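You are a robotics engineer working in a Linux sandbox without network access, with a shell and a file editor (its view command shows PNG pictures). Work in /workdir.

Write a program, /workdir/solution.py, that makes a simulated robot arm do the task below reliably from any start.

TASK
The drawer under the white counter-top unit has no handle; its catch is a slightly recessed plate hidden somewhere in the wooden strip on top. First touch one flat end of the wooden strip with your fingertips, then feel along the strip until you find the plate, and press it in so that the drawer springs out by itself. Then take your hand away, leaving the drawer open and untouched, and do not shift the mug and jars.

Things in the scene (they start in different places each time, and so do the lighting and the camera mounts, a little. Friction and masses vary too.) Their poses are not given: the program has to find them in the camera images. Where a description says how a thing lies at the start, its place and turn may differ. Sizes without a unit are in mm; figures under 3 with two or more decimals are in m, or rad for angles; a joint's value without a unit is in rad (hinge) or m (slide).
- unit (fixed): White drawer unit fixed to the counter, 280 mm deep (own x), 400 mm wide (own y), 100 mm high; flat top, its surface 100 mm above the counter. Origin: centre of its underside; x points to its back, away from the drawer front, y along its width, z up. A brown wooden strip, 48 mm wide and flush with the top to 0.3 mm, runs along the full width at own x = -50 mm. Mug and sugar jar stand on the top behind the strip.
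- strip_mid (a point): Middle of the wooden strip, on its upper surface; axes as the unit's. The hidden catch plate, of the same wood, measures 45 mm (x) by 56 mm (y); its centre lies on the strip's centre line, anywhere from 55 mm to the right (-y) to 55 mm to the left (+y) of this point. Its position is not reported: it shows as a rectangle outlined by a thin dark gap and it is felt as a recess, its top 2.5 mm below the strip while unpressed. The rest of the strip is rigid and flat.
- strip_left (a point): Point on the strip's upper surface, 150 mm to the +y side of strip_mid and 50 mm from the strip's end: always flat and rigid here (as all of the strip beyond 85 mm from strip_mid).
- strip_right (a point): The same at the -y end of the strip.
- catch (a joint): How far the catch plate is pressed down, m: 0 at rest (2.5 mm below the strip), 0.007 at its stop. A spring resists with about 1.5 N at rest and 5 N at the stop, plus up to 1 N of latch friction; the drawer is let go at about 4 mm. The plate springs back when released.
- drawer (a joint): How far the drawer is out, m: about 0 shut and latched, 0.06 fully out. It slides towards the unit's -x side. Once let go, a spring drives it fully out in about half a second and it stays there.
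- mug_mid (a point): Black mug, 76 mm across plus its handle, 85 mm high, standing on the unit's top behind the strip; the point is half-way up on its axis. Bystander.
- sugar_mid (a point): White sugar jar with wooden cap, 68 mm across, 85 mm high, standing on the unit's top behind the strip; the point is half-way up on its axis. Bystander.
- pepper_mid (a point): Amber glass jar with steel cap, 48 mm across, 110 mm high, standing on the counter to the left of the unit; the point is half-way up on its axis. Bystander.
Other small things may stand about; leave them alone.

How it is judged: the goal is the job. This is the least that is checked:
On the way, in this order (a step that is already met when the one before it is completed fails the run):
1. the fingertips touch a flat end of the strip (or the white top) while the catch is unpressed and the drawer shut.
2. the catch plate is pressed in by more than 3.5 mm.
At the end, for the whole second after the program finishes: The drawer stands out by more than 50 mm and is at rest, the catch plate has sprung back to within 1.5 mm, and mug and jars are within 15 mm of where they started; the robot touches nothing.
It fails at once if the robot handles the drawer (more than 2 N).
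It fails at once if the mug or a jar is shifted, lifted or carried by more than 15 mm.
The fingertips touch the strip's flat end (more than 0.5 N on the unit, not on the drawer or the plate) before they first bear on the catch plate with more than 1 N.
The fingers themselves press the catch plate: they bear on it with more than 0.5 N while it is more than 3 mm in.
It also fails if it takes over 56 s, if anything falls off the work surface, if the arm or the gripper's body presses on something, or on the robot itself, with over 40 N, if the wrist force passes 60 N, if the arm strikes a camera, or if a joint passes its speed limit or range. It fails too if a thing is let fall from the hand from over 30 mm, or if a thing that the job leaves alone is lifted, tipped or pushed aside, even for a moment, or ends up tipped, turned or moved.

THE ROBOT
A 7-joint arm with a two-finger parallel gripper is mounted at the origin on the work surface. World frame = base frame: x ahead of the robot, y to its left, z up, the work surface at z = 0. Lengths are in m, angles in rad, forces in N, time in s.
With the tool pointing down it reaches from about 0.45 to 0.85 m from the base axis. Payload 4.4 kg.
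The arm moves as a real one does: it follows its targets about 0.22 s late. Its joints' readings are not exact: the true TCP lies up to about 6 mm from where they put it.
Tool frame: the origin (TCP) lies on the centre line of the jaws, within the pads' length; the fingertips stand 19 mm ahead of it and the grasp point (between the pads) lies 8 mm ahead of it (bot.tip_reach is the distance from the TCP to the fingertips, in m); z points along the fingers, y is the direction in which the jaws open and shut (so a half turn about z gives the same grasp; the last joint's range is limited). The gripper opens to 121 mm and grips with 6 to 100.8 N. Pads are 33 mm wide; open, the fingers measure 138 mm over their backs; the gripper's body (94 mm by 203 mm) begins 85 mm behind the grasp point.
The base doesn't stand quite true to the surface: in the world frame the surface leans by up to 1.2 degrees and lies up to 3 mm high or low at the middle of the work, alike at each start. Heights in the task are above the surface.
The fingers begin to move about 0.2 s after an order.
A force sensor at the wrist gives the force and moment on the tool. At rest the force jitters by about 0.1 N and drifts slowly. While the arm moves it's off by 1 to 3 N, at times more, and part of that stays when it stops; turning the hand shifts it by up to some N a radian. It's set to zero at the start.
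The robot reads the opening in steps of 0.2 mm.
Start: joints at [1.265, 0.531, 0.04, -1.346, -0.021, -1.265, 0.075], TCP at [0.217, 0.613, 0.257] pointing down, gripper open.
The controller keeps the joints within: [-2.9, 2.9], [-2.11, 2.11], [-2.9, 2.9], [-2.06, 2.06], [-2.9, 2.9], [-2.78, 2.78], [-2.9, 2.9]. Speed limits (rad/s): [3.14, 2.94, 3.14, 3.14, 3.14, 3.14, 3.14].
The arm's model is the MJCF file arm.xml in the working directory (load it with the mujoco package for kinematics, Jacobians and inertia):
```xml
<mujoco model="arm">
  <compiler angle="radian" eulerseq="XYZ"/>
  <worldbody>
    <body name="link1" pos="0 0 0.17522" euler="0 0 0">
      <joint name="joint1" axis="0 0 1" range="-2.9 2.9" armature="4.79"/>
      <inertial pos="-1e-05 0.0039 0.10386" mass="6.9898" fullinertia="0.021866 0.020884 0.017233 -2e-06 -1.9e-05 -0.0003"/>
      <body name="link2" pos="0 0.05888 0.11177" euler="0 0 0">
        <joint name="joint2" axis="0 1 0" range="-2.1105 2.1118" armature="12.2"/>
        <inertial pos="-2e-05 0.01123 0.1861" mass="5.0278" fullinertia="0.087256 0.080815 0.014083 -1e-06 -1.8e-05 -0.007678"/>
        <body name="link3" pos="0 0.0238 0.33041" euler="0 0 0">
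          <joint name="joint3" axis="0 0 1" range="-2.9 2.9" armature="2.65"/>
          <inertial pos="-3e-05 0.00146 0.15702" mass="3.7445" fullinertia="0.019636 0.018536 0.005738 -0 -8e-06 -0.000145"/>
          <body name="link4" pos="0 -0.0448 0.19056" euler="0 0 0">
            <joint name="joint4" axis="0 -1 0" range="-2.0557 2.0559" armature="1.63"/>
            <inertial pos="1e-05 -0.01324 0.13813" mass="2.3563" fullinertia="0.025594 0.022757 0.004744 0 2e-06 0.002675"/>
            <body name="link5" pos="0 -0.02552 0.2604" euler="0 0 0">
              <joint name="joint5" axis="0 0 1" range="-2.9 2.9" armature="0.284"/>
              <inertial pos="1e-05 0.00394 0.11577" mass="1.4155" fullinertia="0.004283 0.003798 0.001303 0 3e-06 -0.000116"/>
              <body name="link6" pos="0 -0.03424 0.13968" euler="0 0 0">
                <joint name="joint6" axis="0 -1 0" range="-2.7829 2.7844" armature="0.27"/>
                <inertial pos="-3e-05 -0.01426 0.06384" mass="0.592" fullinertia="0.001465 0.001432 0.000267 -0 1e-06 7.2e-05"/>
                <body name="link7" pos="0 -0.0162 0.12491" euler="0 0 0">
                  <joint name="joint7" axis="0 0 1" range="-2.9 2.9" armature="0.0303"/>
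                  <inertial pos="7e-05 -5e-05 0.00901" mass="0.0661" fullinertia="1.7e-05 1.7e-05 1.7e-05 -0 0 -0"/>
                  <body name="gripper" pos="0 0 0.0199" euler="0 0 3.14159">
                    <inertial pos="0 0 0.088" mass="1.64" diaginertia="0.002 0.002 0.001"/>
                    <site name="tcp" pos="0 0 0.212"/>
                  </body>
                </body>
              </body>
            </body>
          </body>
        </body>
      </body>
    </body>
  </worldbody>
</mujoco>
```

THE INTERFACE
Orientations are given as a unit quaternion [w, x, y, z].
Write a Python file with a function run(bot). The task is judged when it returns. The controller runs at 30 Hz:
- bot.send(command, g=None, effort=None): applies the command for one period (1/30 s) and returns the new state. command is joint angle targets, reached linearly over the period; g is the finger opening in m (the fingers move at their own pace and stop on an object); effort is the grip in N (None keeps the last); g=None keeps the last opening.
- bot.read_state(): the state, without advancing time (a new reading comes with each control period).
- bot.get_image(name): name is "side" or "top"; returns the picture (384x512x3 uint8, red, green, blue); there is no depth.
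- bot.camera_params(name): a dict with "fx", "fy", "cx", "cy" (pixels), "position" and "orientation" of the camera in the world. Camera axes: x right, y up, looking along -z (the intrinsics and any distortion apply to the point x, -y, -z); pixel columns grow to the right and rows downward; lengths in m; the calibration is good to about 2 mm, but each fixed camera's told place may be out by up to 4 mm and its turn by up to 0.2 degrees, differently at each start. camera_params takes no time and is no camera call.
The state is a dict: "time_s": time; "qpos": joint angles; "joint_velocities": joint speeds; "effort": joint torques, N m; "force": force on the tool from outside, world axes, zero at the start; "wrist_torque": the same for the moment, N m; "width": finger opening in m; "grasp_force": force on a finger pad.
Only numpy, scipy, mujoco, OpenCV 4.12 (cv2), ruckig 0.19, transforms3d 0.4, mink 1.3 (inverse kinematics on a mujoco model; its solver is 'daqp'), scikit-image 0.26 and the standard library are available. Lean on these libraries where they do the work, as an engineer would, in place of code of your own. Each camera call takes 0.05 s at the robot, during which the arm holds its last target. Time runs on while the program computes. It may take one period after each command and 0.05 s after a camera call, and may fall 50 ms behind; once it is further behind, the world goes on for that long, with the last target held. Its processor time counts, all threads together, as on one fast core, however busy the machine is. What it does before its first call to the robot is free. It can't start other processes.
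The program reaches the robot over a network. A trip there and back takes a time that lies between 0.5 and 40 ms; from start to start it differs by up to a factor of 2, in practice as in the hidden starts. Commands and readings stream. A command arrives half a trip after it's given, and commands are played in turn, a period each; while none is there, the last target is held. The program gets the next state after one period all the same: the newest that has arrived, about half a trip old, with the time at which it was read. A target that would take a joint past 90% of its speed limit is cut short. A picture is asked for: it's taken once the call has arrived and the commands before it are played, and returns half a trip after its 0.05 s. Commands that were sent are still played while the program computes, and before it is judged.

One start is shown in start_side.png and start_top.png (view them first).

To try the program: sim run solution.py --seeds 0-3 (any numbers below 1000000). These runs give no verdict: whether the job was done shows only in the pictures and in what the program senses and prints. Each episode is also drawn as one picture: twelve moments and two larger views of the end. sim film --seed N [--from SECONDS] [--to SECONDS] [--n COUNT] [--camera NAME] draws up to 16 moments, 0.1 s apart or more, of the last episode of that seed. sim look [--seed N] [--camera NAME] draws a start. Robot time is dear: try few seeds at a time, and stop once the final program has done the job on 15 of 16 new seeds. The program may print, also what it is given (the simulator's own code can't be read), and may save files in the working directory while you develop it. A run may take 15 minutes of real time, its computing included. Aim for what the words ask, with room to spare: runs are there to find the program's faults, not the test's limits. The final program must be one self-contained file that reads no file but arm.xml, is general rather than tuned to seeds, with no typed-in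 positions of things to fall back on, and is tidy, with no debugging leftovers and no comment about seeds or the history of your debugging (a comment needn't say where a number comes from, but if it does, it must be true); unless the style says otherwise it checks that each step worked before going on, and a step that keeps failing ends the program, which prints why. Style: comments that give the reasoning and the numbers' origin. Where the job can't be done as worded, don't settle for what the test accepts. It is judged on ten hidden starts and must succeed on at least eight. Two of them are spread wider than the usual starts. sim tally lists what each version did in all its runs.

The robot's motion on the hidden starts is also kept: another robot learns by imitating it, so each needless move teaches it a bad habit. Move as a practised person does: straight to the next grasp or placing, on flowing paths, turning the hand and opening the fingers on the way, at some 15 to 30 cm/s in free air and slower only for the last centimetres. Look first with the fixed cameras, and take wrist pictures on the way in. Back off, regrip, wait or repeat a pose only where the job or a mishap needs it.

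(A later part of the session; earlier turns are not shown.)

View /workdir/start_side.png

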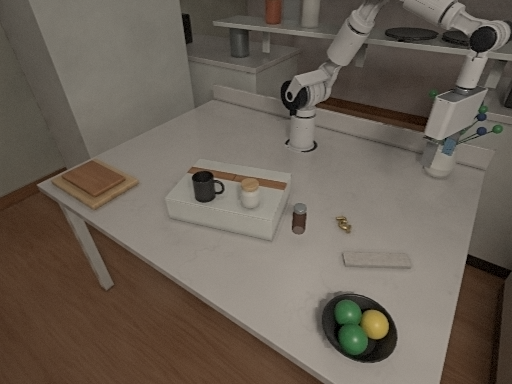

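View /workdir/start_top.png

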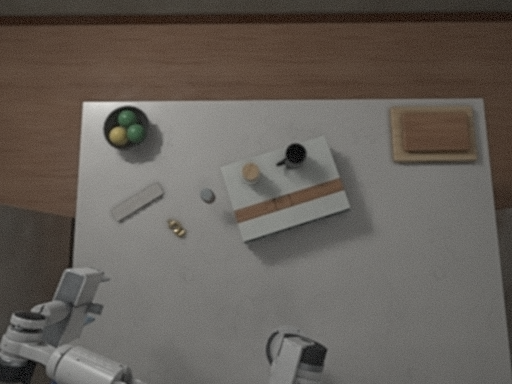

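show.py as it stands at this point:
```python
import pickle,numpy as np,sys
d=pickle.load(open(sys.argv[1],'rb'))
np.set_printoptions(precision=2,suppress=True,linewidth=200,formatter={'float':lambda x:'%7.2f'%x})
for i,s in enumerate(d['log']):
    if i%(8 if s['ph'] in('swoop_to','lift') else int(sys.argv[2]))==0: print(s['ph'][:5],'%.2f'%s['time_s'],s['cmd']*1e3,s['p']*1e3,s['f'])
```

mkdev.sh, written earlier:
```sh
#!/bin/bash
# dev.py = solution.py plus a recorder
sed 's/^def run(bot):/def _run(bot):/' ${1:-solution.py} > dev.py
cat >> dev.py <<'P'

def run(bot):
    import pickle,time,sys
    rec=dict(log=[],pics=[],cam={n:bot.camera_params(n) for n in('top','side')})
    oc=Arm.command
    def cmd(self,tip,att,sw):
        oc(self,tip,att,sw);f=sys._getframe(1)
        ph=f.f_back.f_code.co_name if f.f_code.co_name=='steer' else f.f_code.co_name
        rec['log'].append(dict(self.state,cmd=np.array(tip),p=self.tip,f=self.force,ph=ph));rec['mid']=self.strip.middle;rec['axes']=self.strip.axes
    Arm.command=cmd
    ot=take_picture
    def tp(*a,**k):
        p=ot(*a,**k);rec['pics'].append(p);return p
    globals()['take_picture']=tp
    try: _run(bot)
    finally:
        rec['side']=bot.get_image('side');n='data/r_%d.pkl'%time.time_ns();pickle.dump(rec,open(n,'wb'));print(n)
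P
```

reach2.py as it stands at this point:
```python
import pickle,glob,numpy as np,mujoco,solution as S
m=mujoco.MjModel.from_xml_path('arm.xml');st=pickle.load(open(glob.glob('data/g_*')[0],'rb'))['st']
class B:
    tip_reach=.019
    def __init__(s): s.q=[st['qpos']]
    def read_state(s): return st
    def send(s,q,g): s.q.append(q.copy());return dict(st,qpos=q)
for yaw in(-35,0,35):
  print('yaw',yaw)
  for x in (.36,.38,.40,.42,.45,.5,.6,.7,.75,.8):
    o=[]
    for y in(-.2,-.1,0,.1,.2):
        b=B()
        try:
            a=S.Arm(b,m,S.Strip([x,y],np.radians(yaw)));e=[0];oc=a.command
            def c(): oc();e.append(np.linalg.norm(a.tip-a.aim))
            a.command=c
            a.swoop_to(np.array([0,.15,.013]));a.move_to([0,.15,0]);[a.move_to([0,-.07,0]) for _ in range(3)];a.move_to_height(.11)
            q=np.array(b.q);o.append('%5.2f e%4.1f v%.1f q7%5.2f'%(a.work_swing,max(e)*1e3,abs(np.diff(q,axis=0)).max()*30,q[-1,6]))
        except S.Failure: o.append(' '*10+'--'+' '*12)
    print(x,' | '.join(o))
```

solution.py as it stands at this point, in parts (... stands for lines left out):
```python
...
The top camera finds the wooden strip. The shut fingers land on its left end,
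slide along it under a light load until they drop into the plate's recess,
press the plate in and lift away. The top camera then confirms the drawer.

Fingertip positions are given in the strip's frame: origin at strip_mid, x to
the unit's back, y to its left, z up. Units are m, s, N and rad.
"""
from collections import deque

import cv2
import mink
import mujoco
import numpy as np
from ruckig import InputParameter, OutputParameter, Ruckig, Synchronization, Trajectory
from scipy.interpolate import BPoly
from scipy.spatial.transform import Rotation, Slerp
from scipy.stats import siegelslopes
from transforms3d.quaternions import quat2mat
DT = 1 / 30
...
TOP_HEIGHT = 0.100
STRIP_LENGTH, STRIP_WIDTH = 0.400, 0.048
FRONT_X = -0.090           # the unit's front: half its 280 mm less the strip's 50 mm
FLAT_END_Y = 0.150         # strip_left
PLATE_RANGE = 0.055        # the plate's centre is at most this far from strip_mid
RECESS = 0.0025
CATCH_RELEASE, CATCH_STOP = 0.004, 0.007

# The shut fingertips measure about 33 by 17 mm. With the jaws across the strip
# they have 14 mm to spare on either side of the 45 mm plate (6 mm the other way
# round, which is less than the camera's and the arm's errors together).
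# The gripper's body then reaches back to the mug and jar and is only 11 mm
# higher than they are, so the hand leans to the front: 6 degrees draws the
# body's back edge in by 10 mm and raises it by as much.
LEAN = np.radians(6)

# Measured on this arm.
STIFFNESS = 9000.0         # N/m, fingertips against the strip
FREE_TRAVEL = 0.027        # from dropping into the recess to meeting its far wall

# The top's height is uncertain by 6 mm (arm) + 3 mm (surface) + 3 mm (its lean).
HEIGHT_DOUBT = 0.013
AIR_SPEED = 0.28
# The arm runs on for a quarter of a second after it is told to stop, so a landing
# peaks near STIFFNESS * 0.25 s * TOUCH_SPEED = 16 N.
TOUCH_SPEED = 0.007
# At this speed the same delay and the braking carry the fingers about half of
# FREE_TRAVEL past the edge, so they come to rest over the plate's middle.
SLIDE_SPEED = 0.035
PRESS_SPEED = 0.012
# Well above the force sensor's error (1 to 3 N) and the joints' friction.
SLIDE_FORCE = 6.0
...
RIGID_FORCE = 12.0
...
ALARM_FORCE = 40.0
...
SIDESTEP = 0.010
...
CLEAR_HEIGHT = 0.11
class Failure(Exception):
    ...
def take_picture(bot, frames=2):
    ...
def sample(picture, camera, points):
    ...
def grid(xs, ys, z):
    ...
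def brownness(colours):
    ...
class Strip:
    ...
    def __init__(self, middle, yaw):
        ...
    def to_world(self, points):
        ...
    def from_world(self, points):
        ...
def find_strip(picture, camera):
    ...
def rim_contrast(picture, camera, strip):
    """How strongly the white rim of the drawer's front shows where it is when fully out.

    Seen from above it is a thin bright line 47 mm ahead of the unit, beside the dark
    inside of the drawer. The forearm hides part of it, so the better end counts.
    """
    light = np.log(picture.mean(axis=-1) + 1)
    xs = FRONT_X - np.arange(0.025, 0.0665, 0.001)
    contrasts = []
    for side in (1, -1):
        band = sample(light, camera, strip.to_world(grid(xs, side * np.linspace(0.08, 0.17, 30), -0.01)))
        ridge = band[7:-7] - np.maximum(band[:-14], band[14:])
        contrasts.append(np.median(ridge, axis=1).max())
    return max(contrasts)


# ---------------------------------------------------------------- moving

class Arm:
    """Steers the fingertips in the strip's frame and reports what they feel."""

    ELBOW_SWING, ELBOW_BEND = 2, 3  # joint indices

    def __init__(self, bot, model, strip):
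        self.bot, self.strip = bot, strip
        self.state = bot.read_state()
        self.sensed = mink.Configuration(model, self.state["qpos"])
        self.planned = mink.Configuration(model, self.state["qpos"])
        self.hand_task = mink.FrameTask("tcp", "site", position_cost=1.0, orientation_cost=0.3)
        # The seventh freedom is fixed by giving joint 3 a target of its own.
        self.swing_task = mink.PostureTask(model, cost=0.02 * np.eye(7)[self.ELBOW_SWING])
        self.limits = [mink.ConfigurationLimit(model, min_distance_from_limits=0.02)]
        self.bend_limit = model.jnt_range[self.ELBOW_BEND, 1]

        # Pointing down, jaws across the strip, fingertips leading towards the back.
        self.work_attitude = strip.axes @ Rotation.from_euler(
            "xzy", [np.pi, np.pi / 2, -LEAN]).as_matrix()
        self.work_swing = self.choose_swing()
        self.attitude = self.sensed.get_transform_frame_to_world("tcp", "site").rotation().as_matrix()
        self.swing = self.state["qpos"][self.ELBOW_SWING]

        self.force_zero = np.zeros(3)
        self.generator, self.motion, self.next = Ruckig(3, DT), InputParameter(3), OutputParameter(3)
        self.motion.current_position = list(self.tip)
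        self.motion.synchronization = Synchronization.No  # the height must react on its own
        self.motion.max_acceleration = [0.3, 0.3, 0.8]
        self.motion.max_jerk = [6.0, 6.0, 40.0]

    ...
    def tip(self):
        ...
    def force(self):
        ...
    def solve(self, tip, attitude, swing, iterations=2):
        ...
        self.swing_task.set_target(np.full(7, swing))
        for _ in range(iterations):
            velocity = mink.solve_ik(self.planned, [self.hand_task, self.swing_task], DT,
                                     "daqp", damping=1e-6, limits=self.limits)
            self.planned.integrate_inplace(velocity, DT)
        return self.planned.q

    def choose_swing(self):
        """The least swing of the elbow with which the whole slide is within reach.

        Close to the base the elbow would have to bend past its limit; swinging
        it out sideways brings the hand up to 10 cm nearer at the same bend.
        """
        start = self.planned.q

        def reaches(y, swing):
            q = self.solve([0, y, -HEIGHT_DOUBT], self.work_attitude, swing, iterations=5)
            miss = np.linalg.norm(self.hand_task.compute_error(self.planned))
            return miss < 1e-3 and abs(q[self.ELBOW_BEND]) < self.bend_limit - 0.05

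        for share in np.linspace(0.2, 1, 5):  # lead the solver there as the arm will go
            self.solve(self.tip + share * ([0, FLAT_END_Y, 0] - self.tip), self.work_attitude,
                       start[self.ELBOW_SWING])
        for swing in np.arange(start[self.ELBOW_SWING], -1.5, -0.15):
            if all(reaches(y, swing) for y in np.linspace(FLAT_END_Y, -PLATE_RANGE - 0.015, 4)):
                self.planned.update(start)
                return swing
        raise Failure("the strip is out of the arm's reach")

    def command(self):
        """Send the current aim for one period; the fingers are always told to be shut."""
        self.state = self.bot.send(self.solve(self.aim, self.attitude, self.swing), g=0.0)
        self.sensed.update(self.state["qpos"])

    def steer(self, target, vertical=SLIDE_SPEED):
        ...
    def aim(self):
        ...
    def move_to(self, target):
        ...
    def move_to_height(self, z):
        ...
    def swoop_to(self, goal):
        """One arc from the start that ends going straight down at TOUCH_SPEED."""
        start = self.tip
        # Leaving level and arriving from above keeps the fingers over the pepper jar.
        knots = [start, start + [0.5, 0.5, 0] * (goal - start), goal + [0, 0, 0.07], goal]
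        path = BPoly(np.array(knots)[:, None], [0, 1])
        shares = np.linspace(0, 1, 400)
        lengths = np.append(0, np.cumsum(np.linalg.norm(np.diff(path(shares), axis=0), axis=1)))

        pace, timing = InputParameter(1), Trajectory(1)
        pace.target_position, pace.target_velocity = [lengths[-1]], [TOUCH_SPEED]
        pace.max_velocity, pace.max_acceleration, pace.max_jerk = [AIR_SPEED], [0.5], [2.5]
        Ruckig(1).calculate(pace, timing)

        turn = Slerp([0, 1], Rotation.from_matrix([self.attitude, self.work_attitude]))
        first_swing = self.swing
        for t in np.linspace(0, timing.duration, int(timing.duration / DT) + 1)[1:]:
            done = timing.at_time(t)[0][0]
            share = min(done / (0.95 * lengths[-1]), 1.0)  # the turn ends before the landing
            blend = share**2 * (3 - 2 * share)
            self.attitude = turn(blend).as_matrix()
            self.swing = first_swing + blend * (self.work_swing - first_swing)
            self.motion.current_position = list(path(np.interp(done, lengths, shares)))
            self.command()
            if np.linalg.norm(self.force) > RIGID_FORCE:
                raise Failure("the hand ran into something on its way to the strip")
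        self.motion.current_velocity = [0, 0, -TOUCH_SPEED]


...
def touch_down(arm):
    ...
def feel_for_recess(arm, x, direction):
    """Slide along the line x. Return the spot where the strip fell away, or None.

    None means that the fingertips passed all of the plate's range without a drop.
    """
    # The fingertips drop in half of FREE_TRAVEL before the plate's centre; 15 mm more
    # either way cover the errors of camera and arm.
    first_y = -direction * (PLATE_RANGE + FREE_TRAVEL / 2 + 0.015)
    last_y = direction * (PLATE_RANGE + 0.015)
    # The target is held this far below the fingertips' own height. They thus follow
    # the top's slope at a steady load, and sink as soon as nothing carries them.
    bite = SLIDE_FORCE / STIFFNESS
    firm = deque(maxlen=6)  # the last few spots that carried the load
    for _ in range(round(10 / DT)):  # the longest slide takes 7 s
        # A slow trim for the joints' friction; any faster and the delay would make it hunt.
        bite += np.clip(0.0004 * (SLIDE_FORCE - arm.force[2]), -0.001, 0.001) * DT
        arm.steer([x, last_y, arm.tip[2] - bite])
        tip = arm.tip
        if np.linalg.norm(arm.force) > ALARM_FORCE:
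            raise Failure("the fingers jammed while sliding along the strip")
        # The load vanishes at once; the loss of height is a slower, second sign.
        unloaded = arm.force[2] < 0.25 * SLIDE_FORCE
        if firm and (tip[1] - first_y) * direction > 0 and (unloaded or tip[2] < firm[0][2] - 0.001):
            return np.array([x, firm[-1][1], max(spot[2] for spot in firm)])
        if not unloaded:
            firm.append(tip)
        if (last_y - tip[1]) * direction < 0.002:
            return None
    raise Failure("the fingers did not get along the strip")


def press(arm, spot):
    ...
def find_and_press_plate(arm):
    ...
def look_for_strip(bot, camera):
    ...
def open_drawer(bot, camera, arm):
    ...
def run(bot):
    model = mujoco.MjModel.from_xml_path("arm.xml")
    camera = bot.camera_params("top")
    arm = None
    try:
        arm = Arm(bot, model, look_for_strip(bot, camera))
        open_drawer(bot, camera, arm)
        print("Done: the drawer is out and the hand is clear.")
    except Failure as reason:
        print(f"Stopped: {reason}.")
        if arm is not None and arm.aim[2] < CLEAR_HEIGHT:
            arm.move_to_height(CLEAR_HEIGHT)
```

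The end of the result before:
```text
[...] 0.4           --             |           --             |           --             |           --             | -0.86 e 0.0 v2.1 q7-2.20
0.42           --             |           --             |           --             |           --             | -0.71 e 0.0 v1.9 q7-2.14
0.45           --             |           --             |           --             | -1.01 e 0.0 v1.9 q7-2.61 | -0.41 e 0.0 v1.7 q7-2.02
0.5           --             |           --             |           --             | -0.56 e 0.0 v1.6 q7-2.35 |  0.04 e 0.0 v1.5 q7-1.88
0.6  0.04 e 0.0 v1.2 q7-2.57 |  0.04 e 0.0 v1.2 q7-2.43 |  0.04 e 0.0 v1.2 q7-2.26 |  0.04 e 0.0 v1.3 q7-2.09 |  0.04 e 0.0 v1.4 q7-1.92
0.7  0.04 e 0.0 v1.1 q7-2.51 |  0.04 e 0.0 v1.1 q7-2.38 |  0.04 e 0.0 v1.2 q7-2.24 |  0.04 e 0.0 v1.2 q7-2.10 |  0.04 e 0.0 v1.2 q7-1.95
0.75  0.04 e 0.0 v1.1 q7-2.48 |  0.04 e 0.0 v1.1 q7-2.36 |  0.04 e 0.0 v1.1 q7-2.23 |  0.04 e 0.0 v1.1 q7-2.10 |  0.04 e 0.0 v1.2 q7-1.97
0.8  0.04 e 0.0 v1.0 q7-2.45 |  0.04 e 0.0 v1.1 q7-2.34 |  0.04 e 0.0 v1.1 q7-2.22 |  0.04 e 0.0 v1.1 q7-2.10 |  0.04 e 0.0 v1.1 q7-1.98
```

```bash
cd /workdir; python - <<'E'
s=open('solution.py').read()
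def rep(a,b):
    global s
    assert s.count(a)==1,a
    s=s.replace(a,b)
a=s.index('    def choose_swing');b=s.index('    def command')
s=s[:a]+'''    def choose_posture(self):
        """The hand's attitude and the elbow's swing for the work on the strip.

        Close to the base the elbow would have to bend past its limit; swinging it out
        sideways brings the hand up to 10 cm nearer at the same bend. The least swing
        that will do is taken, and the hand's other half turn or the smaller lean only
        if there is none.
        """
        start = self.planned.q
        for lean, turn, swing in product(LEANS, (np.pi / 2, -np.pi / 2),
                                         np.arange(self.swing, -1.5, -0.15)):
            # Pointing down, jaws across the strip, fingertips leading towards the back.
            attitude = self.strip.axes @ Rotation.from_euler("xzy", [np.pi, turn, -lean]).as_matrix()
            fits = self.reaches_strip(attitude, swing)
            self.planned.update(start)
            if fits:
                return attitude, swing
        raise Failure("the strip is out of the arm's reach")

    def reaches_strip(self, attitude, swing):
        """Rehearse the way to the strip and along it; True if no joint nears its limit."""
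        turn = Slerp([0, 1], Rotation.from_matrix([self.attitude, attitude]))
        for share in np.linspace(0.2, 1, 5):
            self.solve(self.aim + share * ([0, FLAT_END_Y, 0] - self.aim), turn(share).as_matrix(),
                       self.swing + share * (swing - self.swing))
        for y in np.linspace(FLAT_END_Y, -PLATE_RANGE - SIDE_DOUBT, 5):
            q = self.solve([0, y, -HEIGHT_DOUBT], attitude, swing, iterations=4)
            miss = np.linalg.norm(self.hand_task.compute_error(self.planned))
            if miss > 1e-3 or np.any(np.abs(q) > self.joint_limits - 0.05):
                return False
        return True

'''+s[b:]
a=s.index('        self.bend_limit');b=s.index('    @property\n    def tip')
s=s[:a]+'''        self.joint_limits = np.abs(model.jnt_range).min(axis=1)
        self.force_zero = np.zeros(3)

        # What is being commanded: the hand's attitude, the elbow's swing and, in the
        # motion generator, the fingertips' position.
        self.attitude = self.sensed.get_transform_frame_to_world("tcp", "site").rotation().as_matrix()
        self.swing = self.state["qpos"][self.SWING_JOINT]
        self.generator, self.motion, self.next = Ruckig(3, DT), InputParameter(3), OutputParameter(3)
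        self.motion.current_position = list(self.tip)
        self.motion.synchronization = Synchronization.No  # the height must react on its own
        self.motion.max_acceleration = [0.3, 0.3, 0.8]
        self.motion.max_jerk = [6.0, 6.0, 40.0]

'''+s[b:]
rep("    ELBOW_SWING, ELBOW_BEND = 2, 3  # joint indices","    SWING_JOINT = 2  # joint 3, which swings the elbow sideways")
rep("self.ELBOW_SWING","self.SWING_JOINT")
rep('''        turn = Slerp([0, 1], Rotation.from_matrix([self.attitude, self.work_attitude]))
        first_swing = self.swing
''','''        attitude, last_swing = self.choose_posture()
        turn = Slerp([0, 1], Rotation.from_matrix([self.attitude, attitude]))
        first_swing = self.swing
''')
rep("self.work_swing - first","last_swing - first")
rep('''# body's back edge in by 10 mm and raises it by as much.
LEAN = np.radians(6)''','''# body's back edge in by 10 mm and raises it by as much. 2 degrees, for a unit
# very close to the base, still clears them by about 5 mm with the plate pressed.
LEANS = np.radians([6, 2])''')
rep('''HEIGHT_DOUBT = 0.013
''','''HEIGHT_DOUBT = 0.013
# Sideways, at worst: 6 mm (arm) + 4 mm (camera's place) + 5 mm (its turn).
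SIDE_DOUBT = 0.015
''')
rep('''    # The fingertips drop in half of FREE_TRAVEL before the plate's centre; 15 mm more
    # either way cover the errors of camera and arm.
    first_y = -direction * (PLATE_RANGE + FREE_TRAVEL / 2 + 0.015)
    last_y = direction * (PLATE_RANGE + 0.015)''','''    # The fingertips drop in half of FREE_TRAVEL before the plate's centre.
    first_y = -direction * (PLATE_RANGE + FREE_TRAVEL / 2 + SIDE_DOUBT)
    last_y = direction * (PLATE_RANGE + SIDE_DOUBT)''')
rep("from collections import deque\n","from collections import deque\nfrom itertools import product\n")
rep('''        if arm is not None and arm.aim[2] < CLEAR_HEIGHT:
''','''        if arm is not None and arm.aim[2] < CLEAR_HEIGHT - 0.002:
''')
open('solution.py','w').write(s)
E
sed -i 's/a.work_swing/a.swing/' reach2.py; python reach2.py; ./mkdev.sh; sim run dev.py --seeds 2-5
```

```text
yaw -35
0.36 -1.01 e 0.0 v1.1 q7-1.98 |           --             |           --             |           --             |           --            
0.38 -1.01 e 0.0 v1.2 q7-1.95 |           --             |           --             |           --             |           --            
0.4 -0.86 e 0.0 v1.0 q7-1.83 | -1.31 e 0.0 v1.2 q7-1.99 |           --             |           --             | -1.31 e 0.0 v1.4 q7-1.17
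0.42 -0.71 e 0.0 v0.9 q7-1.73 | -1.46 e 0.0 v1.3 q7-2.14 |           --             |           --             | -1.16 e 0.0 v1.2 q7-0.95
0.45 -0.41 e 0.0 v0.7 q7-1.56 | -0.86 e 0.0 v0.9 q7-1.53 | -1.31 e 0.0 v1.1 q7-1.68 | -1.16 e 0.0 v1.0 q7-1.23 | -0.86 e 0.0 v0.9 q7-0.76
0.5  0.04 e 0.0 v0.6 q7-1.35 | -0.41 e 0.0 v0.6 q7-1.30 | -0.56 e 0.0 v0.6 q7-1.11 | -0.56 e 0.0 v0.5 q7-0.87 | -0.41 e 0.0 v0.5 q7-0.60
0.6  0.04 e 0.0 v0.5 q7-1.28 |  0.04 e 0.0 v0.5 q7-1.09 |  0.04 e 0.0 v0.5 q7-0.90 |  0.04 e 0.0 v0.5 q7-0.70 |  0.04 e 0.0 v0.5 q7-0.52
0.7  0.04 e 0.0 v0.5 q7-1.23 |  0.04 e 0.0 v0.5 q7-1.07 |  0.04 e 0.0 v0.4 q7-0.90 |  0.04 e 0.0 v0.4 q7-0.74 |  0.04 e 0.0 v0.5 q7-0.59
0.75  0.04 e 0.0 v0.6 q7-1.21 |  0.04 e 0.0 v0.6 q7-1.06 |  0.04 e 0.0 v0.6 q7-0.91 |  0.04 e 0.0 v0.6 q7-0.76 |  0.04 e 0.0 v0.8 q7-0.62
0.8  0.04 e 0.0 v0.8 q7-1.20 |  0.04 e 0.0 v0.8 q7-1.06 |  0.04 e 0.0 v0.8 q7-0.92 |  0.04 e 0.0 v1.0 q7-0.78 |           --            
yaw 0
0.36           --             |           --             |           --             |           --             |           --            
0.38           --             |           --             |           --             |           --             | -1.01 e 0.0 v1.6 q7-1.55
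0.4 -1.01 e 0.0 v1.1 q7 0.51 | -1.16 e 0.0 v1.5 q7-2.51 | -1.16 e 0.0 v1.5 q7-2.23 | -1.16 e 0.0 v1.6 q7-1.96 | -1.16 e 0.0 v1.8 q7-1.69
0.42 -1.16 e 0.0 v1.1 q7 0.36 | -1.16 e 0.0 v1.3 q7 0.60 | -1.16 e 0.0 v1.5 q7-2.25 | -1.16 e 0.0 v1.6 q7-1.97 | -0.86 e 0.0 v1.4 q7-1.47
0.45 -0.71 e 0.0 v1.3 q7-2.44 | -0.71 e 0.0 v1.2 q7-2.20 | -0.71 e 0.0 v1.1 q7-1.92 | -0.71 e 0.0 v1.1 q7-1.66 | -0.56 e 0.0 v1.1 q7-1.35
0.5 -0.26 e 0.0 v0.9 q7-2.17 | -0.26 e 0.0 v0.9 q7-1.97 | -0.26 e 0.0 v0.8 q7-1.74 | -0.26 e 0.0 v0.8 q7-1.50 | -0.11 e 0.0 v0.8 q7-1.23
0.6  0.04 e 0.0 v0.7 q7-1.96 |  0.04 e 0.0 v0.7 q7-1.79 |  0.04 e 0.0 v0.7 q7-1.61 |  0.04 e 0.0 v0.7 q7-1.42 |  0.04 e 0.0 v0.7 q7-1.24
0.7  0.04 e 0.0 v0.7 q7-1.90 |  0.04 e 0.0 v0.7 q7-1.75 |  0.04 e 0.0 v0.6 q7-1.60 |  0.04 e 0.0 v0.6 q7-1.44 |  0.04 e 0.0 v0.6 q7-1.29
0.75  0.04 e 0.0 v0.7 q7-1.87 |  0.04 e 0.0 v0.6 q7-1.74 |  0.04 e 0.0 v0.6 q7-1.60 |  0.04 e 0.0 v0.6 q7-1.45 |  0.04 e 0.0 v0.6 q7-1.31
0.8  0.04 e 0.0 v0.6 q7-1.85 |  0.04 e 0.0 v0.6 q7-1.73 |  0.04 e 0.0 v0.6 q7-1.60 |  0.04 e 0.0 v0.6 q7-1.46 |  0.04 e 0.0 v0.6 q7-1.33
yaw 35
0.36           --             |           --             |           --             |           --             | -1.01 e 0.0 v2.3 q7-2.22
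0.38           --             |           --             |           --             |           --             | -1.01 e 0.0 v2.3 q7-2.28
0.4           --             |           --             |           --             |           --             | -0.86 e 0.0 v2.1 q7-2.20
0.42           --             |           --             |           --             | -1.16 e 0.0 v1.3 q7 0.48 | -0.71 e 0.0 v1.9 q7-2.14
0.45           --             |           --             |           --             | -1.01 e 0.0 v1.3 q7 0.53 | -0.41 e 0.0 v1.7 q7-2.02
0.5 -1.01 e 0.0 v1.0 q7-0.04 | -1.16 e 0.0 v1.0 q7 0.02 | -1.01 e 0.0 v0.9 q7 0.30 | -0.56 e 0.0 v1.6 q7-2.35 |  0.04 e 0.0 v1.5 q7-1.88
0.6  0.04 e 0.0 v1.2 q7-2.57 |  0.04 e 0.0 v1.2 q7-2.43 |  0.04 e 0.0 v1.2 q7-2.26 |  0.04 e 0.0 v1.3 q7-2.09 |  0.04 e 0.0 v1.4 q7-1.92
0.7  0.04 e 0.0 v1.1 q7-2.51 |  0.04 e 0.0 v1.1 q7-2.38 |  0.04 e 0.0 v1.2 q7-2.24 |  0.04 e 0.0 v1.2 q7-2.10 |  0.04 e 0.0 v1.2 q7-1.95
0.75  0.04 e 0.0 v1.1 q7-2.48 |  0.04 e 0.0 v1.1 q7-2.36 |  0.04 e 0.0 v1.1 q7-2.23 |  0.04 e 0.0 v1.1 q7-2.10 |  0.04 e 0.0 v1.2 q7-1.97
0.8  0.04 e 0.0 v1.0 q7-2.45 |  0.04 e 0.0 v1.1 q7-2.34 |  0.04 e 0.0 v1.1 q7-2.22 |  0.04 e 0.0 v1.1 q7-2.10 |  0.04 e 0.0 v1.1 q7-1.98
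seed 2: ran (11.97 s)
  peaks (forces smoothed over 0.04 s; joint_speed as a share of its limit): {'wrist_N': 38.72, 'joint_speed': 0.24}
  printed:
    Done: the drawer is out and the hand is clear.
    data/r_1799224376748170603.pkl
    mid [ 0.623 -0.098  0.1  ] yaw 4 q3 0.04 q4min -1.80 rim [0.01, 0.22]
    swoop_to t=3.41 end [ -2.9 153.3  22.6] zmin 22.6 |f|max [1.1 1.6 1.2] 
    touch_do t=4.74 end [  0.  150.    5.4] zmin 5.4 |f|max [0.6 0.4 5.1] 
    feel_for t=8.31 end [ 0.7 39.   5.7] zmin 5.3 |f|max [ 9.9 28.9 25.4]  steady fz 2.5..20.2
    press    t=9.24 end [-0.3 25.8 -1.9] zmin -1.9 |f|max [4.2 1.1 6.1] 
    move_to  t=10.41 end [-1.000e-01  2.710e+01  1.082e+02] zmin -2.7 |f|max [3.3 3.8 3.8] 
seed 3: ran (7.86 s)
  peaks (forces smoothed over 0.04 s; joint_speed as a share of its limit): {'wrist_N': 44.24, 'joint_speed': 0.36}
  printed:
    Stopped: the fingers jammed while sliding along the strip.
    data/r_1799224374885242524.pkl
    mid [0.499 0.015 0.1  ] yaw 16 q3 -0.41 q4min -1.98 rim [0.0]
    swoop_to t=2.84 end [ -1.  152.6  22.9] zmin 22.9 |f|max [1.2 1.6 1.3] 
    touch_do t=4.84 end [  0.  150.    0.8] zmin 0.8 |f|max [ 2.7  1.4 11.4] 
    feel_for t=5.34 end [1.000e-01 1.496e+02 7.000e-01] zmin 0.7 |f|max [ 7.1 26.8 30. ] 
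    move_to  t=6.47 end [ -0.2 134.8 108.2] zmin 0.7 |f|max [ 7.4 32.4 31.7] 
seed 4: ran (13.06 s)
  peaks (forces smoothed over 0.04 s; joint_speed as a share of its limit): {'wrist_N': 19.3, 'joint_speed': 0.24}
  printed:
    Done: the drawer is out and the hand is clear.
    data/r_1799224377012660177.pkl
    mid [0.494 0.002 0.1  ] yaw -12 q3 -0.41 q4min -1.96 rim [0.0, 0.36]
    swoop_to t=3.00 end [ -2.9 151.9  24.1] zmin 24.1 |f|max [1.4 1.7 1.2] 
    touch_do t=4.73 end [  0.  150.    2.7] zmin 2.7 |f|max [0.8 0.5 4.1] 
    feel_for t=9.33 end [-0.1  1.4  1.9] zmin 1.9 |f|max [ 6.8 12.7 18.9]  steady fz 4.6..7.3
    press    t=10.27 end [  0.5 -10.5  -5.4] zmin -5.4 |f|max [1.5 0.6 6.5] 
    move_to  t=11.47 end [ -0.4 -10.8 108.2] zmin -6.2 |f|max [2.2 1.7 4.3] 
seed 5: ran (11.85 s)
  peaks (forces smoothed over 0.04 s; joint_speed as a share of its limit): {'wrist_N': 46.63, 'joint_speed': 0.35}
  printed:
    Stopped: the fingers jammed while sliding along the strip.
    data/r_1799224376521524886.pkl
    mid [0.493 0.097 0.1  ] yaw 17 q3 -0.26 q4min -1.97 rim [-0.03]
    swoop_to t=2.58 end [ -1.  152.5  23.8] zmin 23.8 |f|max [1.2 1.8 1.4] 
    touch_do t=4.65 end [  0.  150.    0.3] zmin 0.3 |f|max [1.6 0.7 6.8] 
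    feel_for t=8.52 end [ 0.  27.4  1.6] zmin 0.2 |f|max [ 7.4 21.5 22.8]  steady fz 4.4..11.1
    press    t=8.85 end [-0.3 16.3  1.4] zmin 1.4 |f|max [ 4.9  6.3 17.5] 
    feel_for t=9.32 end [-0.3 16.1  1.2] zmin 1.2 |f|max [10.9 25.3 37.4] 
    move_to  t=10.45 end [ -0.2   1.2 108.2] zmin 1.2 |f|max [ 8.7 35.4 31.8] 
seed 2 drawn, picture: /workdir/pics/film_19_2.png
seed 3 drawn, picture: /workdir/pics/film_19_3.png
seed 4 drawn, picture: /workdir/pics/film_19_4.png
seed 5 drawn, picture: /workdir/pics/film_19_5.png
4 run
```

```bash
cd /workdir; for f in 1799224374885242524 1799224376521524886 1799224376748170603; do echo $f; python show.py data/r_$f.pkl 2 | awk '$2>4.5 && $1!="move_"'; done
```

View /workdir/pics/film_19_5.png

```text
1799224374885242524
touch 4.51 [   0.00  150.00    1.33] [   0.00  150.00    3.00] [  -0.49    0.08    0.09]
touch 4.58 [   0.00  150.00    0.87] [   0.00  150.00    2.53] [  -0.46    0.19   -0.04]
touch 4.64 [   0.00  150.00    0.40] [   0.00  150.00    2.06] [  -0.55    0.27   -0.03]
touch 4.71 [   0.00  150.00   -0.07] [  -0.00  150.00    1.59] [  -0.32    0.26   -0.19]
touch 4.78 [   0.00  150.00   -0.53] [   0.00  150.00    1.12] [  -0.55    0.20   -0.23]
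touch 4.84 [   0.00  150.00   -1.00] [   0.02  149.99    0.78] [  -2.65    1.38   11.43]
feel_ 4.91 [   0.00  149.71   -0.31] [   0.02  149.98    0.72] [  -3.64    2.07   17.42]
feel_ 4.97 [   0.00  148.21    0.17] [   0.03  149.98    0.69] [  -5.05    2.49   22.71]
feel_ 5.04 [   0.00  145.92    0.22] [   0.04  149.97    0.69] [  -5.15    3.53   23.44]
feel_ 5.11 [   0.00  143.59    0.28] [   0.04  149.91    0.66] [  -6.48    8.06   27.68]
feel_ 5.17 [   0.00  141.25    0.33] [   0.05  149.82    0.68] [  -6.31   13.54   26.78]
feel_ 5.24 [   0.00  138.92    0.41] [   0.05  149.75    0.68] [  -6.31   18.57   27.83]
feel_ 5.31 [   0.00  136.59    0.49] [   0.06  149.66    0.69] [  -6.71   23.88   29.15]
1799224376521524886
touch 4.52 [   0.00  150.00   -0.53] [   0.01  150.00    1.18] [  -0.26   -0.32    0.30]
touch 4.58 [   0.00  150.00   -1.00] [  -0.00  150.00    0.72] [  -0.19   -0.44    0.29]
touch 4.65 [   0.00  150.00   -1.47] [   0.01  150.00    0.29] [  -1.56   -0.18    6.79]
feel_ 4.72 [   0.00  149.71   -0.79] [   0.03  149.99    0.22] [  -3.52    1.11   15.16]
feel_ 4.78 [   0.00  148.21   -0.35] [   0.04  149.98    0.19] [  -5.13    1.15   18.86]
feel_ 4.85 [   0.00  145.92   -0.31] [   0.03  149.99    0.18] [  -5.41    1.75   19.82]
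feel_ 4.92 [   0.00  143.59   -0.24] [   0.04  149.93    0.17] [  -6.52    5.35   22.72]
feel_ 4.98 [   0.00  141.25   -0.19] [   0.06  149.86    0.19] [  -6.95   10.58   20.44]
feel_ 5.05 [   0.00  138.92   -0.08] [   0.08  149.78    0.21] [  -6.96   15.23   19.59]
feel_ 5.12 [   0.00  136.59   -0.01] [   0.10  149.70    0.22] [  -7.43   20.24   19.90]
feel_ 5.18 [   0.00  134.25    0.07] [   0.31  148.95    0.27] [  -4.94   17.13   15.98]
feel_ 5.25 [   0.00  131.92    0.21] [   0.85  146.59    0.34] [  -3.10   15.52   14.15]
feel_ 5.32 [   0.00  129.59    0.34] [   1.24  144.01    0.39] [  -1.64   13.49   12.02]
feel_ 5.38 [   0.00  127.25    0.45] [   1.48  141.38    0.44] [  -0.71   12.46   10.30]
feel_ 5.45 [   0.00  124.92    0.57] [   1.57  138.71    0.48] [  -0.24   10.95    8.92]
feel_ 5.52 [   0.00  122.59    0.67] [   1.57  135.89    0.52] [  -0.01    9.26    7.87]
feel_ 5.58 [   0.00  120.25    0.75] [   1.48  132.96    0.56] [   0.67    8.20    6.84]
feel_ 5.65 [   0.00  117.92    0.79] [   1.36  130.12    0.59] [  -0.12    7.49    6.06]
feel_ 5.72 [   0.00  115.59    0.83] [   1.24  127.35    0.62] [   0.38    6.98    6.02]
feel_ 5.78 [   0.00  113.25    0.86] [   1.13  124.66    0.65] [   0.26    6.37    5.86]
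feel_ 5.85 [   0.00  110.92    0.88] [   1.02  122.08    0.67] [   0.26    6.02    6.09]
feel_ 5.92 [   0.00  108.59    0.91] [   1.00  119.73    0.70] [  -0.18    6.68    5.77]
feel_ 5.98 [   0.00  106.25    0.92] [   0.97  117.38    0.72] [  -0.04    6.64    5.82]
feel_ 6.05 [   0.00  103.92    0.94] [   0.96  115.05    0.74] [   0.38    6.53    5.45]
feel_ 6.12 [   0.00  101.59    0.95] [   0.95  112.72    0.77] [   0.06    6.90    5.30]
feel_ 6.18 [   0.00   99.25    0.96] [   0.96  110.41    0.80] [  -0.19    6.60    5.85]
feel_ 6.25 [   0.00   96.92    0.98] [   0.97  108.10    0.83] [  -0.08    7.09    5.74]
feel_ 6.32 [   0.00   94.59    1.01] [   0.98  105.80    0.85] [  -0.44    7.52    5.89]
feel_ 6.38 [   0.00   92.25    1.03] [   1.00  103.49    0.88] [  -0.09    7.46    6.12]
feel_ 6.45 [   0.00   89.92    1.06] [   1.01  101.17    0.90] [  -0.07    7.55    6.01]
feel_ 6.52 [   0.00   87.59    1.09] [   1.02   98.85    0.93] [   0.23    7.55    6.27]
feel_ 6.58 [   0.00   85.25    1.13] [   1.02   96.49    0.94] [   0.01    6.92    6.05]
feel_ 6.65 [   0.00   82.92    1.13] [   1.01   94.13    0.96] [   0.42    6.93    6.12]
feel_ 6.72 [   0.00   80.59    1.15] [   0.99   91.76    0.97] [  -0.15    6.62    6.22]
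feel_ 6.78 [   0.00   78.25    1.16] [   0.98   89.41    0.99] [  -0.16    6.79    5.85]
feel_ 6.85 [   0.00   75.92    1.17] [   0.96   87.06    1.00] [   0.35    6.96    5.48]
feel_ 6.92 [   0.00   73.59    1.17] [   0.95   84.72    1.00] [  -0.08    6.91    5.56]
feel_ 6.98 [   0.00   71.25    1.17] [   0.95   82.38    1.02] [  -0.11    6.95    5.54]
feel_ 7.05 [   0.00   68.92    1.16] [   0.95   80.04    1.02] [  -0.13    6.92    5.80]
feel_ 7.12 [   0.00   66.59    1.15] [   0.95   77.72    1.02] [  -0.47    6.79    5.91]
feel_ 7.18 [   0.00   64.25    1.16] [   0.98   75.40    1.02] [  -0.54    7.28    6.08]
feel_ 7.25 [   0.00   61.92    1.16] [   0.99   73.08    1.03] [  -0.29    6.85    6.55]
feel_ 7.32 [   0.00   59.59    1.18] [   1.01   70.75    1.03] [  -0.38    7.35    6.37]
feel_ 7.38 [   0.00   57.25    1.19] [   1.05   68.41    1.04] [  -0.08    6.91    6.24]
feel_ 7.45 [   0.00   54.92    1.21] [   1.07   66.08    1.03] [  -0.50    7.23    6.32]
feel_ 7.52 [   0.00   52.59    1.22] [   1.12   63.84    1.06] [  -0.25    8.86    7.39]
feel_ 7.58 [   0.00   50.25    1.29] [   1.16   61.62    1.08] [  -0.37    8.50    7.42]
feel_ 7.65 [   0.00   47.92    1.36] [   1.21   59.34    1.11] [  -0.27    9.31    7.97]
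feel_ 7.72 [   0.00   45.59    1.44] [   1.24   57.12    1.13] [  -0.42    9.92    8.42]
feel_ 7.78 [   0.00   43.25    1.53] [   1.26   54.83    1.16] [  -0.24    9.76    8.61]
feel_ 7.85 [   0.00   40.92    1.63] [   1.27   52.52    1.19] [  -0.32   10.11    8.63]
feel_ 7.92 [   0.00   38.59    1.71] [   1.22   50.24    1.21] [   0.38   10.40    9.06]
feel_ 7.98 [   0.00   36.25    1.81] [   1.13   47.91    1.24] [   0.30   10.74    8.99]
feel_ 8.05 [   0.00   33.92    1.91] [   1.01   45.48    1.27] [   0.71    9.69    8.29]
feel_ 8.12 [   0.00   31.59    2.00] [   0.91   43.09    1.30] [   0.20    9.23    8.04]
feel_ 8.18 [   0.00   29.25    2.08] [   0.80   40.64    1.33] [   0.24    8.62    7.59]
feel_ 8.25 [   0.00   26.92    2.15] [   0.71   38.16    1.37] [   0.42    8.30    6.80]
feel_ 8.32 [   0.00   24.59    2.20] [   0.59   35.65    1.41] [   0.44    6.91    5.89]
feel_ 8.38 [   0.00   22.25    2.22] [   0.46   33.12    1.44] [   0.34    5.84    4.44]
feel_ 8.45 [   0.00   19.92    2.22] [   0.33   30.49    1.50] [   0.55    4.52    3.31]
feel_ 8.52 [   0.00   17.59    2.21] [   0.01   27.39    1.57] [   0.22    1.48    0.42]
press 8.58 [   0.00   15.54    1.62] [  -0.46   24.00    1.68] [   0.41    0.35   -0.36]
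press 8.65 [   0.00   14.71    0.82] [  -0.54   21.02    1.88] [   0.35    0.07   -0.29]
press 8.72 [   0.00   15.09    0.02] [  -0.33   18.67    1.97] [   0.54   -0.31   -0.09]
press 8.78 [   0.00   15.51   -0.78] [  -0.33   16.80    1.72] [   0.25   -0.18   -0.05]
press 8.85 [   0.00   15.51   -1.58] [  -0.33   16.34    1.39] [  -4.86    6.35   17.53]
feel_ 8.92 [   0.00   15.22   -1.08] [  -0.31   16.33    1.31] [  -7.17    7.15   25.76]
feel_ 8.98 [   0.00   13.73    0.70] [  -0.30   16.35    1.23] [  -9.31    6.90   34.67]
feel_ 9.05 [   0.00   11.43    0.73] [  -0.28   16.33    1.20] [ -10.88    7.87   37.35]
feel_ 9.12 [   0.00    9.10    0.80] [  -0.28   16.29    1.23] [  -9.65   11.37   34.15]
feel_ 9.18 [   0.00    6.77    0.91] [  -0.30   16.21    1.25] [  -8.38   15.69   30.39]
feel_ 9.25 [   0.00    4.44    0.99] [  -0.30   16.15    1.25] [  -7.93   20.17   29.61]
feel_ 9.32 [   0.00    2.10    1.04] [  -0.29   16.07    1.23] [  -7.97   25.32   30.22]
1799224376748170603
touch 4.51 [   0.00  150.00    5.30] [  -0.01  150.03    7.02] [   0.19    0.23    0.55]
touch 4.58 [   0.00  150.00    4.83] [   0.00  150.02    6.56] [   0.41    0.35    0.69]
touch 4.64 [   0.00  150.00    4.37] [   0.00  150.02    6.09] [   0.35    0.05    0.70]
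touch 4.71 [   0.00  150.00    3.90] [   0.00  150.00    5.62] [   0.26   -0.11    0.64]
feel_ 4.78 [   0.00  149.96    3.66] [   0.02  149.99    5.37] [  -2.04    0.97    9.36]
feel_ 4.84 [   0.00  149.12    4.75] [   0.04  149.99    5.36] [  -3.35    1.17   10.54]
feel_ 4.91 [   0.00  147.08    4.77] [   0.04  149.99    5.33] [  -4.35    1.22   13.43]
feel_ 4.97 [   0.00  144.75    4.85] [   0.03  149.96    5.33] [  -4.73    3.45   13.87]
feel_ 5.04 [   0.00  142.42    4.90] [   0.03  149.92    5.30] [  -5.23    7.09   16.49]
feel_ 5.11 [   0.00  140.09    4.94] [   0.04  149.88    5.28] [  -5.87   10.58   20.85]
feel_ 5.17 [   0.00  137.75    4.99] [   0.05  149.81    5.29] [  -6.25   14.59   21.05]
feel_ 5.24 [   0.00  135.42    5.07] [   0.07  149.76    5.29] [  -7.96   18.80   22.98]
feel_ 5.31 [   0.00  133.09    5.13] [   0.07  149.69    5.28] [  -8.80   23.21   24.12]
feel_ 5.38 [   0.00  130.75    5.21] [   0.08  149.61    5.29] [  -9.62   27.69   25.37]
feel_ 5.44 [   0.00  128.42    5.28] [   0.28  148.82    5.35] [  -5.67   22.86   20.22]
feel_ 5.51 [   0.00  126.09    5.44] [   0.87  144.16    5.54] [  -1.41    7.28    5.20]
feel_ 5.58 [   0.00  123.75    5.61] [   0.83  137.28    5.59] [  -0.50    3.32    3.45]
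feel_ 5.64 [   0.00  121.42    5.54] [   0.71  133.41    5.57] [  -0.41    8.76    7.91]
feel_ 5.71 [   0.00  119.09    5.59] [   0.75  131.21    5.59] [  -0.19    8.40    7.45]
feel_ 5.78 [   0.00  116.75    5.67] [   0.77  128.63    5.63] [  -0.32    6.79    6.29]
feel_ 5.84 [   0.00  114.42    5.68] [   0.76  126.01    5.66] [  -0.44    6.06    5.42]
feel_ 5.91 [   0.00  112.09    5.70] [   0.77  123.45    5.68] [  -0.44    5.73    5.19]
feel_ 5.97 [   0.00  109.75    5.69] [   0.81  121.09    5.70] [  -0.51    6.09    4.77]
feel_ 6.04 [   0.00  107.42    5.69] [   0.80  118.67    5.72] [  -0.37    6.20    4.90]
feel_ 6.11 [   0.00  105.09    5.68] [   0.81  116.36    5.74] [  -0.35    6.16    4.88]
feel_ 6.17 [   0.00  102.75    5.67] [   0.82  114.05    5.76] [  -0.26    6.42    5.26]
feel_ 6.24 [   0.00  100.42    5.67] [   0.84  111.77    5.78] [  -0.36    6.28    5.34]
feel_ 6.31 [   0.00   98.09    5.67] [   0.86  109.50    5.80] [  -0.25    6.62    5.35]
feel_ 6.38 [   0.00   95.75    5.68] [   0.90  107.23    5.82] [  -0.41    7.03    5.64]
feel_ 6.44 [   0.00   93.42    5.68] [   0.93  104.96    5.84] [  -0.39    7.26    6.07]
feel_ 6.51 [   0.00   91.09    5.70] [   0.94  102.68    5.85] [  -0.71    7.11    6.16]
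feel_ 6.58 [   0.00   88.75    5.72] [   0.97  100.39    5.88] [  -0.35    7.17    5.74]
feel_ 6.64 [   0.00   86.42    5.74] [   0.98   98.03    5.89] [  -0.74    7.14    5.89]
feel_ 6.71 [   0.00   84.09    5.73] [   0.98   95.69    5.90] [   0.07    7.06    5.63]
feel_ 6.78 [   0.00   81.75    5.73] [   0.99   93.34    5.91] [  -0.03    7.25    5.81]
feel_ 6.84 [   0.00   79.42    5.74] [   0.98   91.02    5.91] [   0.02    7.14    6.23]
feel_ 6.91 [   0.00   77.09    5.76] [   0.98   88.69    5.92] [  -0.50    7.30    6.24]
feel_ 6.97 [   0.00   74.75    5.77] [   0.98   86.37    5.91] [  -0.54    7.02    6.10]
feel_ 7.04 [   0.00   72.42    5.78] [   0.99   84.02    5.93] [  -0.37    7.16    6.07]
feel_ 7.11 [   0.00   70.09    5.78] [   0.99   81.67    5.93] [  -0.26    6.95    6.19]
feel_ 7.17 [   0.00   67.75    5.78] [   0.97   79.32    5.92] [  -0.17    7.04    5.91]
feel_ 7.24 [   0.00   65.42    5.78] [   0.96   76.95    5.91] [  -0.46    6.59    5.99]
feel_ 7.31 [   0.00   63.09    5.78] [   0.94   74.58    5.91] [  -0.38    6.59    5.87]
feel_ 7.38 [   0.00   60.75    5.76] [   0.93   72.20    5.89] [  -0.43    6.79    5.73]
feel_ 7.44 [   0.00   58.42    5.74] [   0.91   69.81    5.88] [  -0.28    6.05    5.47]
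feel_ 7.51 [   0.00   56.09    5.70] [   0.88   67.46    5.86] [  -0.26    7.04    5.74]
feel_ 7.58 [   0.00   53.75    5.69] [   0.90   65.30    5.87] [  -0.30    7.04    6.18]
feel_ 7.64 [   0.00   51.42    5.71] [   0.91   63.00    5.87] [  -0.39    7.43    6.51]
feel_ 7.71 [   0.00   49.09    5.73] [   0.95   60.78    5.87] [  -0.55    7.60    6.23]
feel_ 7.78 [   0.00   46.75    5.74] [   0.96   58.48    5.88] [  -0.55    8.05    6.33]
feel_ 7.84 [   0.00   44.42    5.75] [   0.98   56.16    5.88] [  -0.85    7.27    6.23]
feel_ 7.91 [   0.00   42.09    5.77] [   0.98   53.81    5.89] [  -0.62    7.30    6.41]
feel_ 7.97 [   0.00   39.75    5.78] [   0.98   51.46    5.89] [  -0.46    7.24    6.61]
feel_ 8.04 [   0.00   37.42    5.80] [   0.97   49.08    5.87] [  -0.18    7.44    6.19]
feel_ 8.11 [   0.00   35.09    5.80] [   0.95   46.68    5.87] [   0.11    6.87    6.43]
feel_ 8.18 [   0.00   32.75    5.79] [   0.92   44.24    5.85] [  -0.29    6.08    5.44]
feel_ 8.24 [   0.00   30.42    5.75] [   0.87   41.72    5.81] [  -0.29    5.47    4.39]
feel_ 8.31 [   0.00   28.09    5.63] [   0.73   39.01    5.70] [   0.13    3.21    1.49]
press 8.38 [   0.00   26.04    5.09] [  -0.01   35.39    5.40] [  -0.53    0.04   -0.76]
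press 8.44 [   0.00   25.21    4.29] [  -0.52   31.83    5.21] [   0.18   -0.67   -0.70]
press 8.51 [   0.00   25.69    3.49] [  -0.49   28.97    5.14] [  -0.20   -0.52   -0.62]
press 8.57 [   0.00   26.69    2.69] [  -0.39   27.03    4.89] [  -0.11   -0.53   -0.96]
press 8.64 [   0.00   26.91    1.89] [  -0.60   25.98    4.35] [  -0.03   -0.83   -0.56]
press 8.71 [   0.00   26.91    1.09] [  -0.65   25.82    3.86] [  -1.56    0.29    4.45]
press 8.78 [   0.00   26.91    0.29] [  -0.56   25.80    3.53] [  -3.62    0.39    4.75]
press 8.84 [   0.00   26.91   -0.51] [  -0.53   25.81    2.96] [  -3.88    0.20    5.10]
press 8.91 [   0.00   26.91   -1.31] [  -0.50   25.80    2.22] [  -3.77    0.07    5.05]
press 8.97 [   0.00   26.91   -2.11] [  -0.48   25.82    1.46] [  -3.67   -0.32    5.40]
press 9.04 [   0.00   26.91   -2.91] [  -0.45   25.82    0.70] [  -3.95   -0.62    5.82]
press 9.11 [   0.00   26.91   -3.13] [  -0.29   25.80   -0.10] [  -3.48   -0.07    2.61]
press 9.18 [   0.00   26.91   -3.13] [  -0.27   25.81   -1.08] [  -2.84   -0.78    2.93]
press 9.24 [   0.00   26.91   -3.13] [  -0.25   25.80   -1.91] [  -2.85   -1.08    3.14]
```

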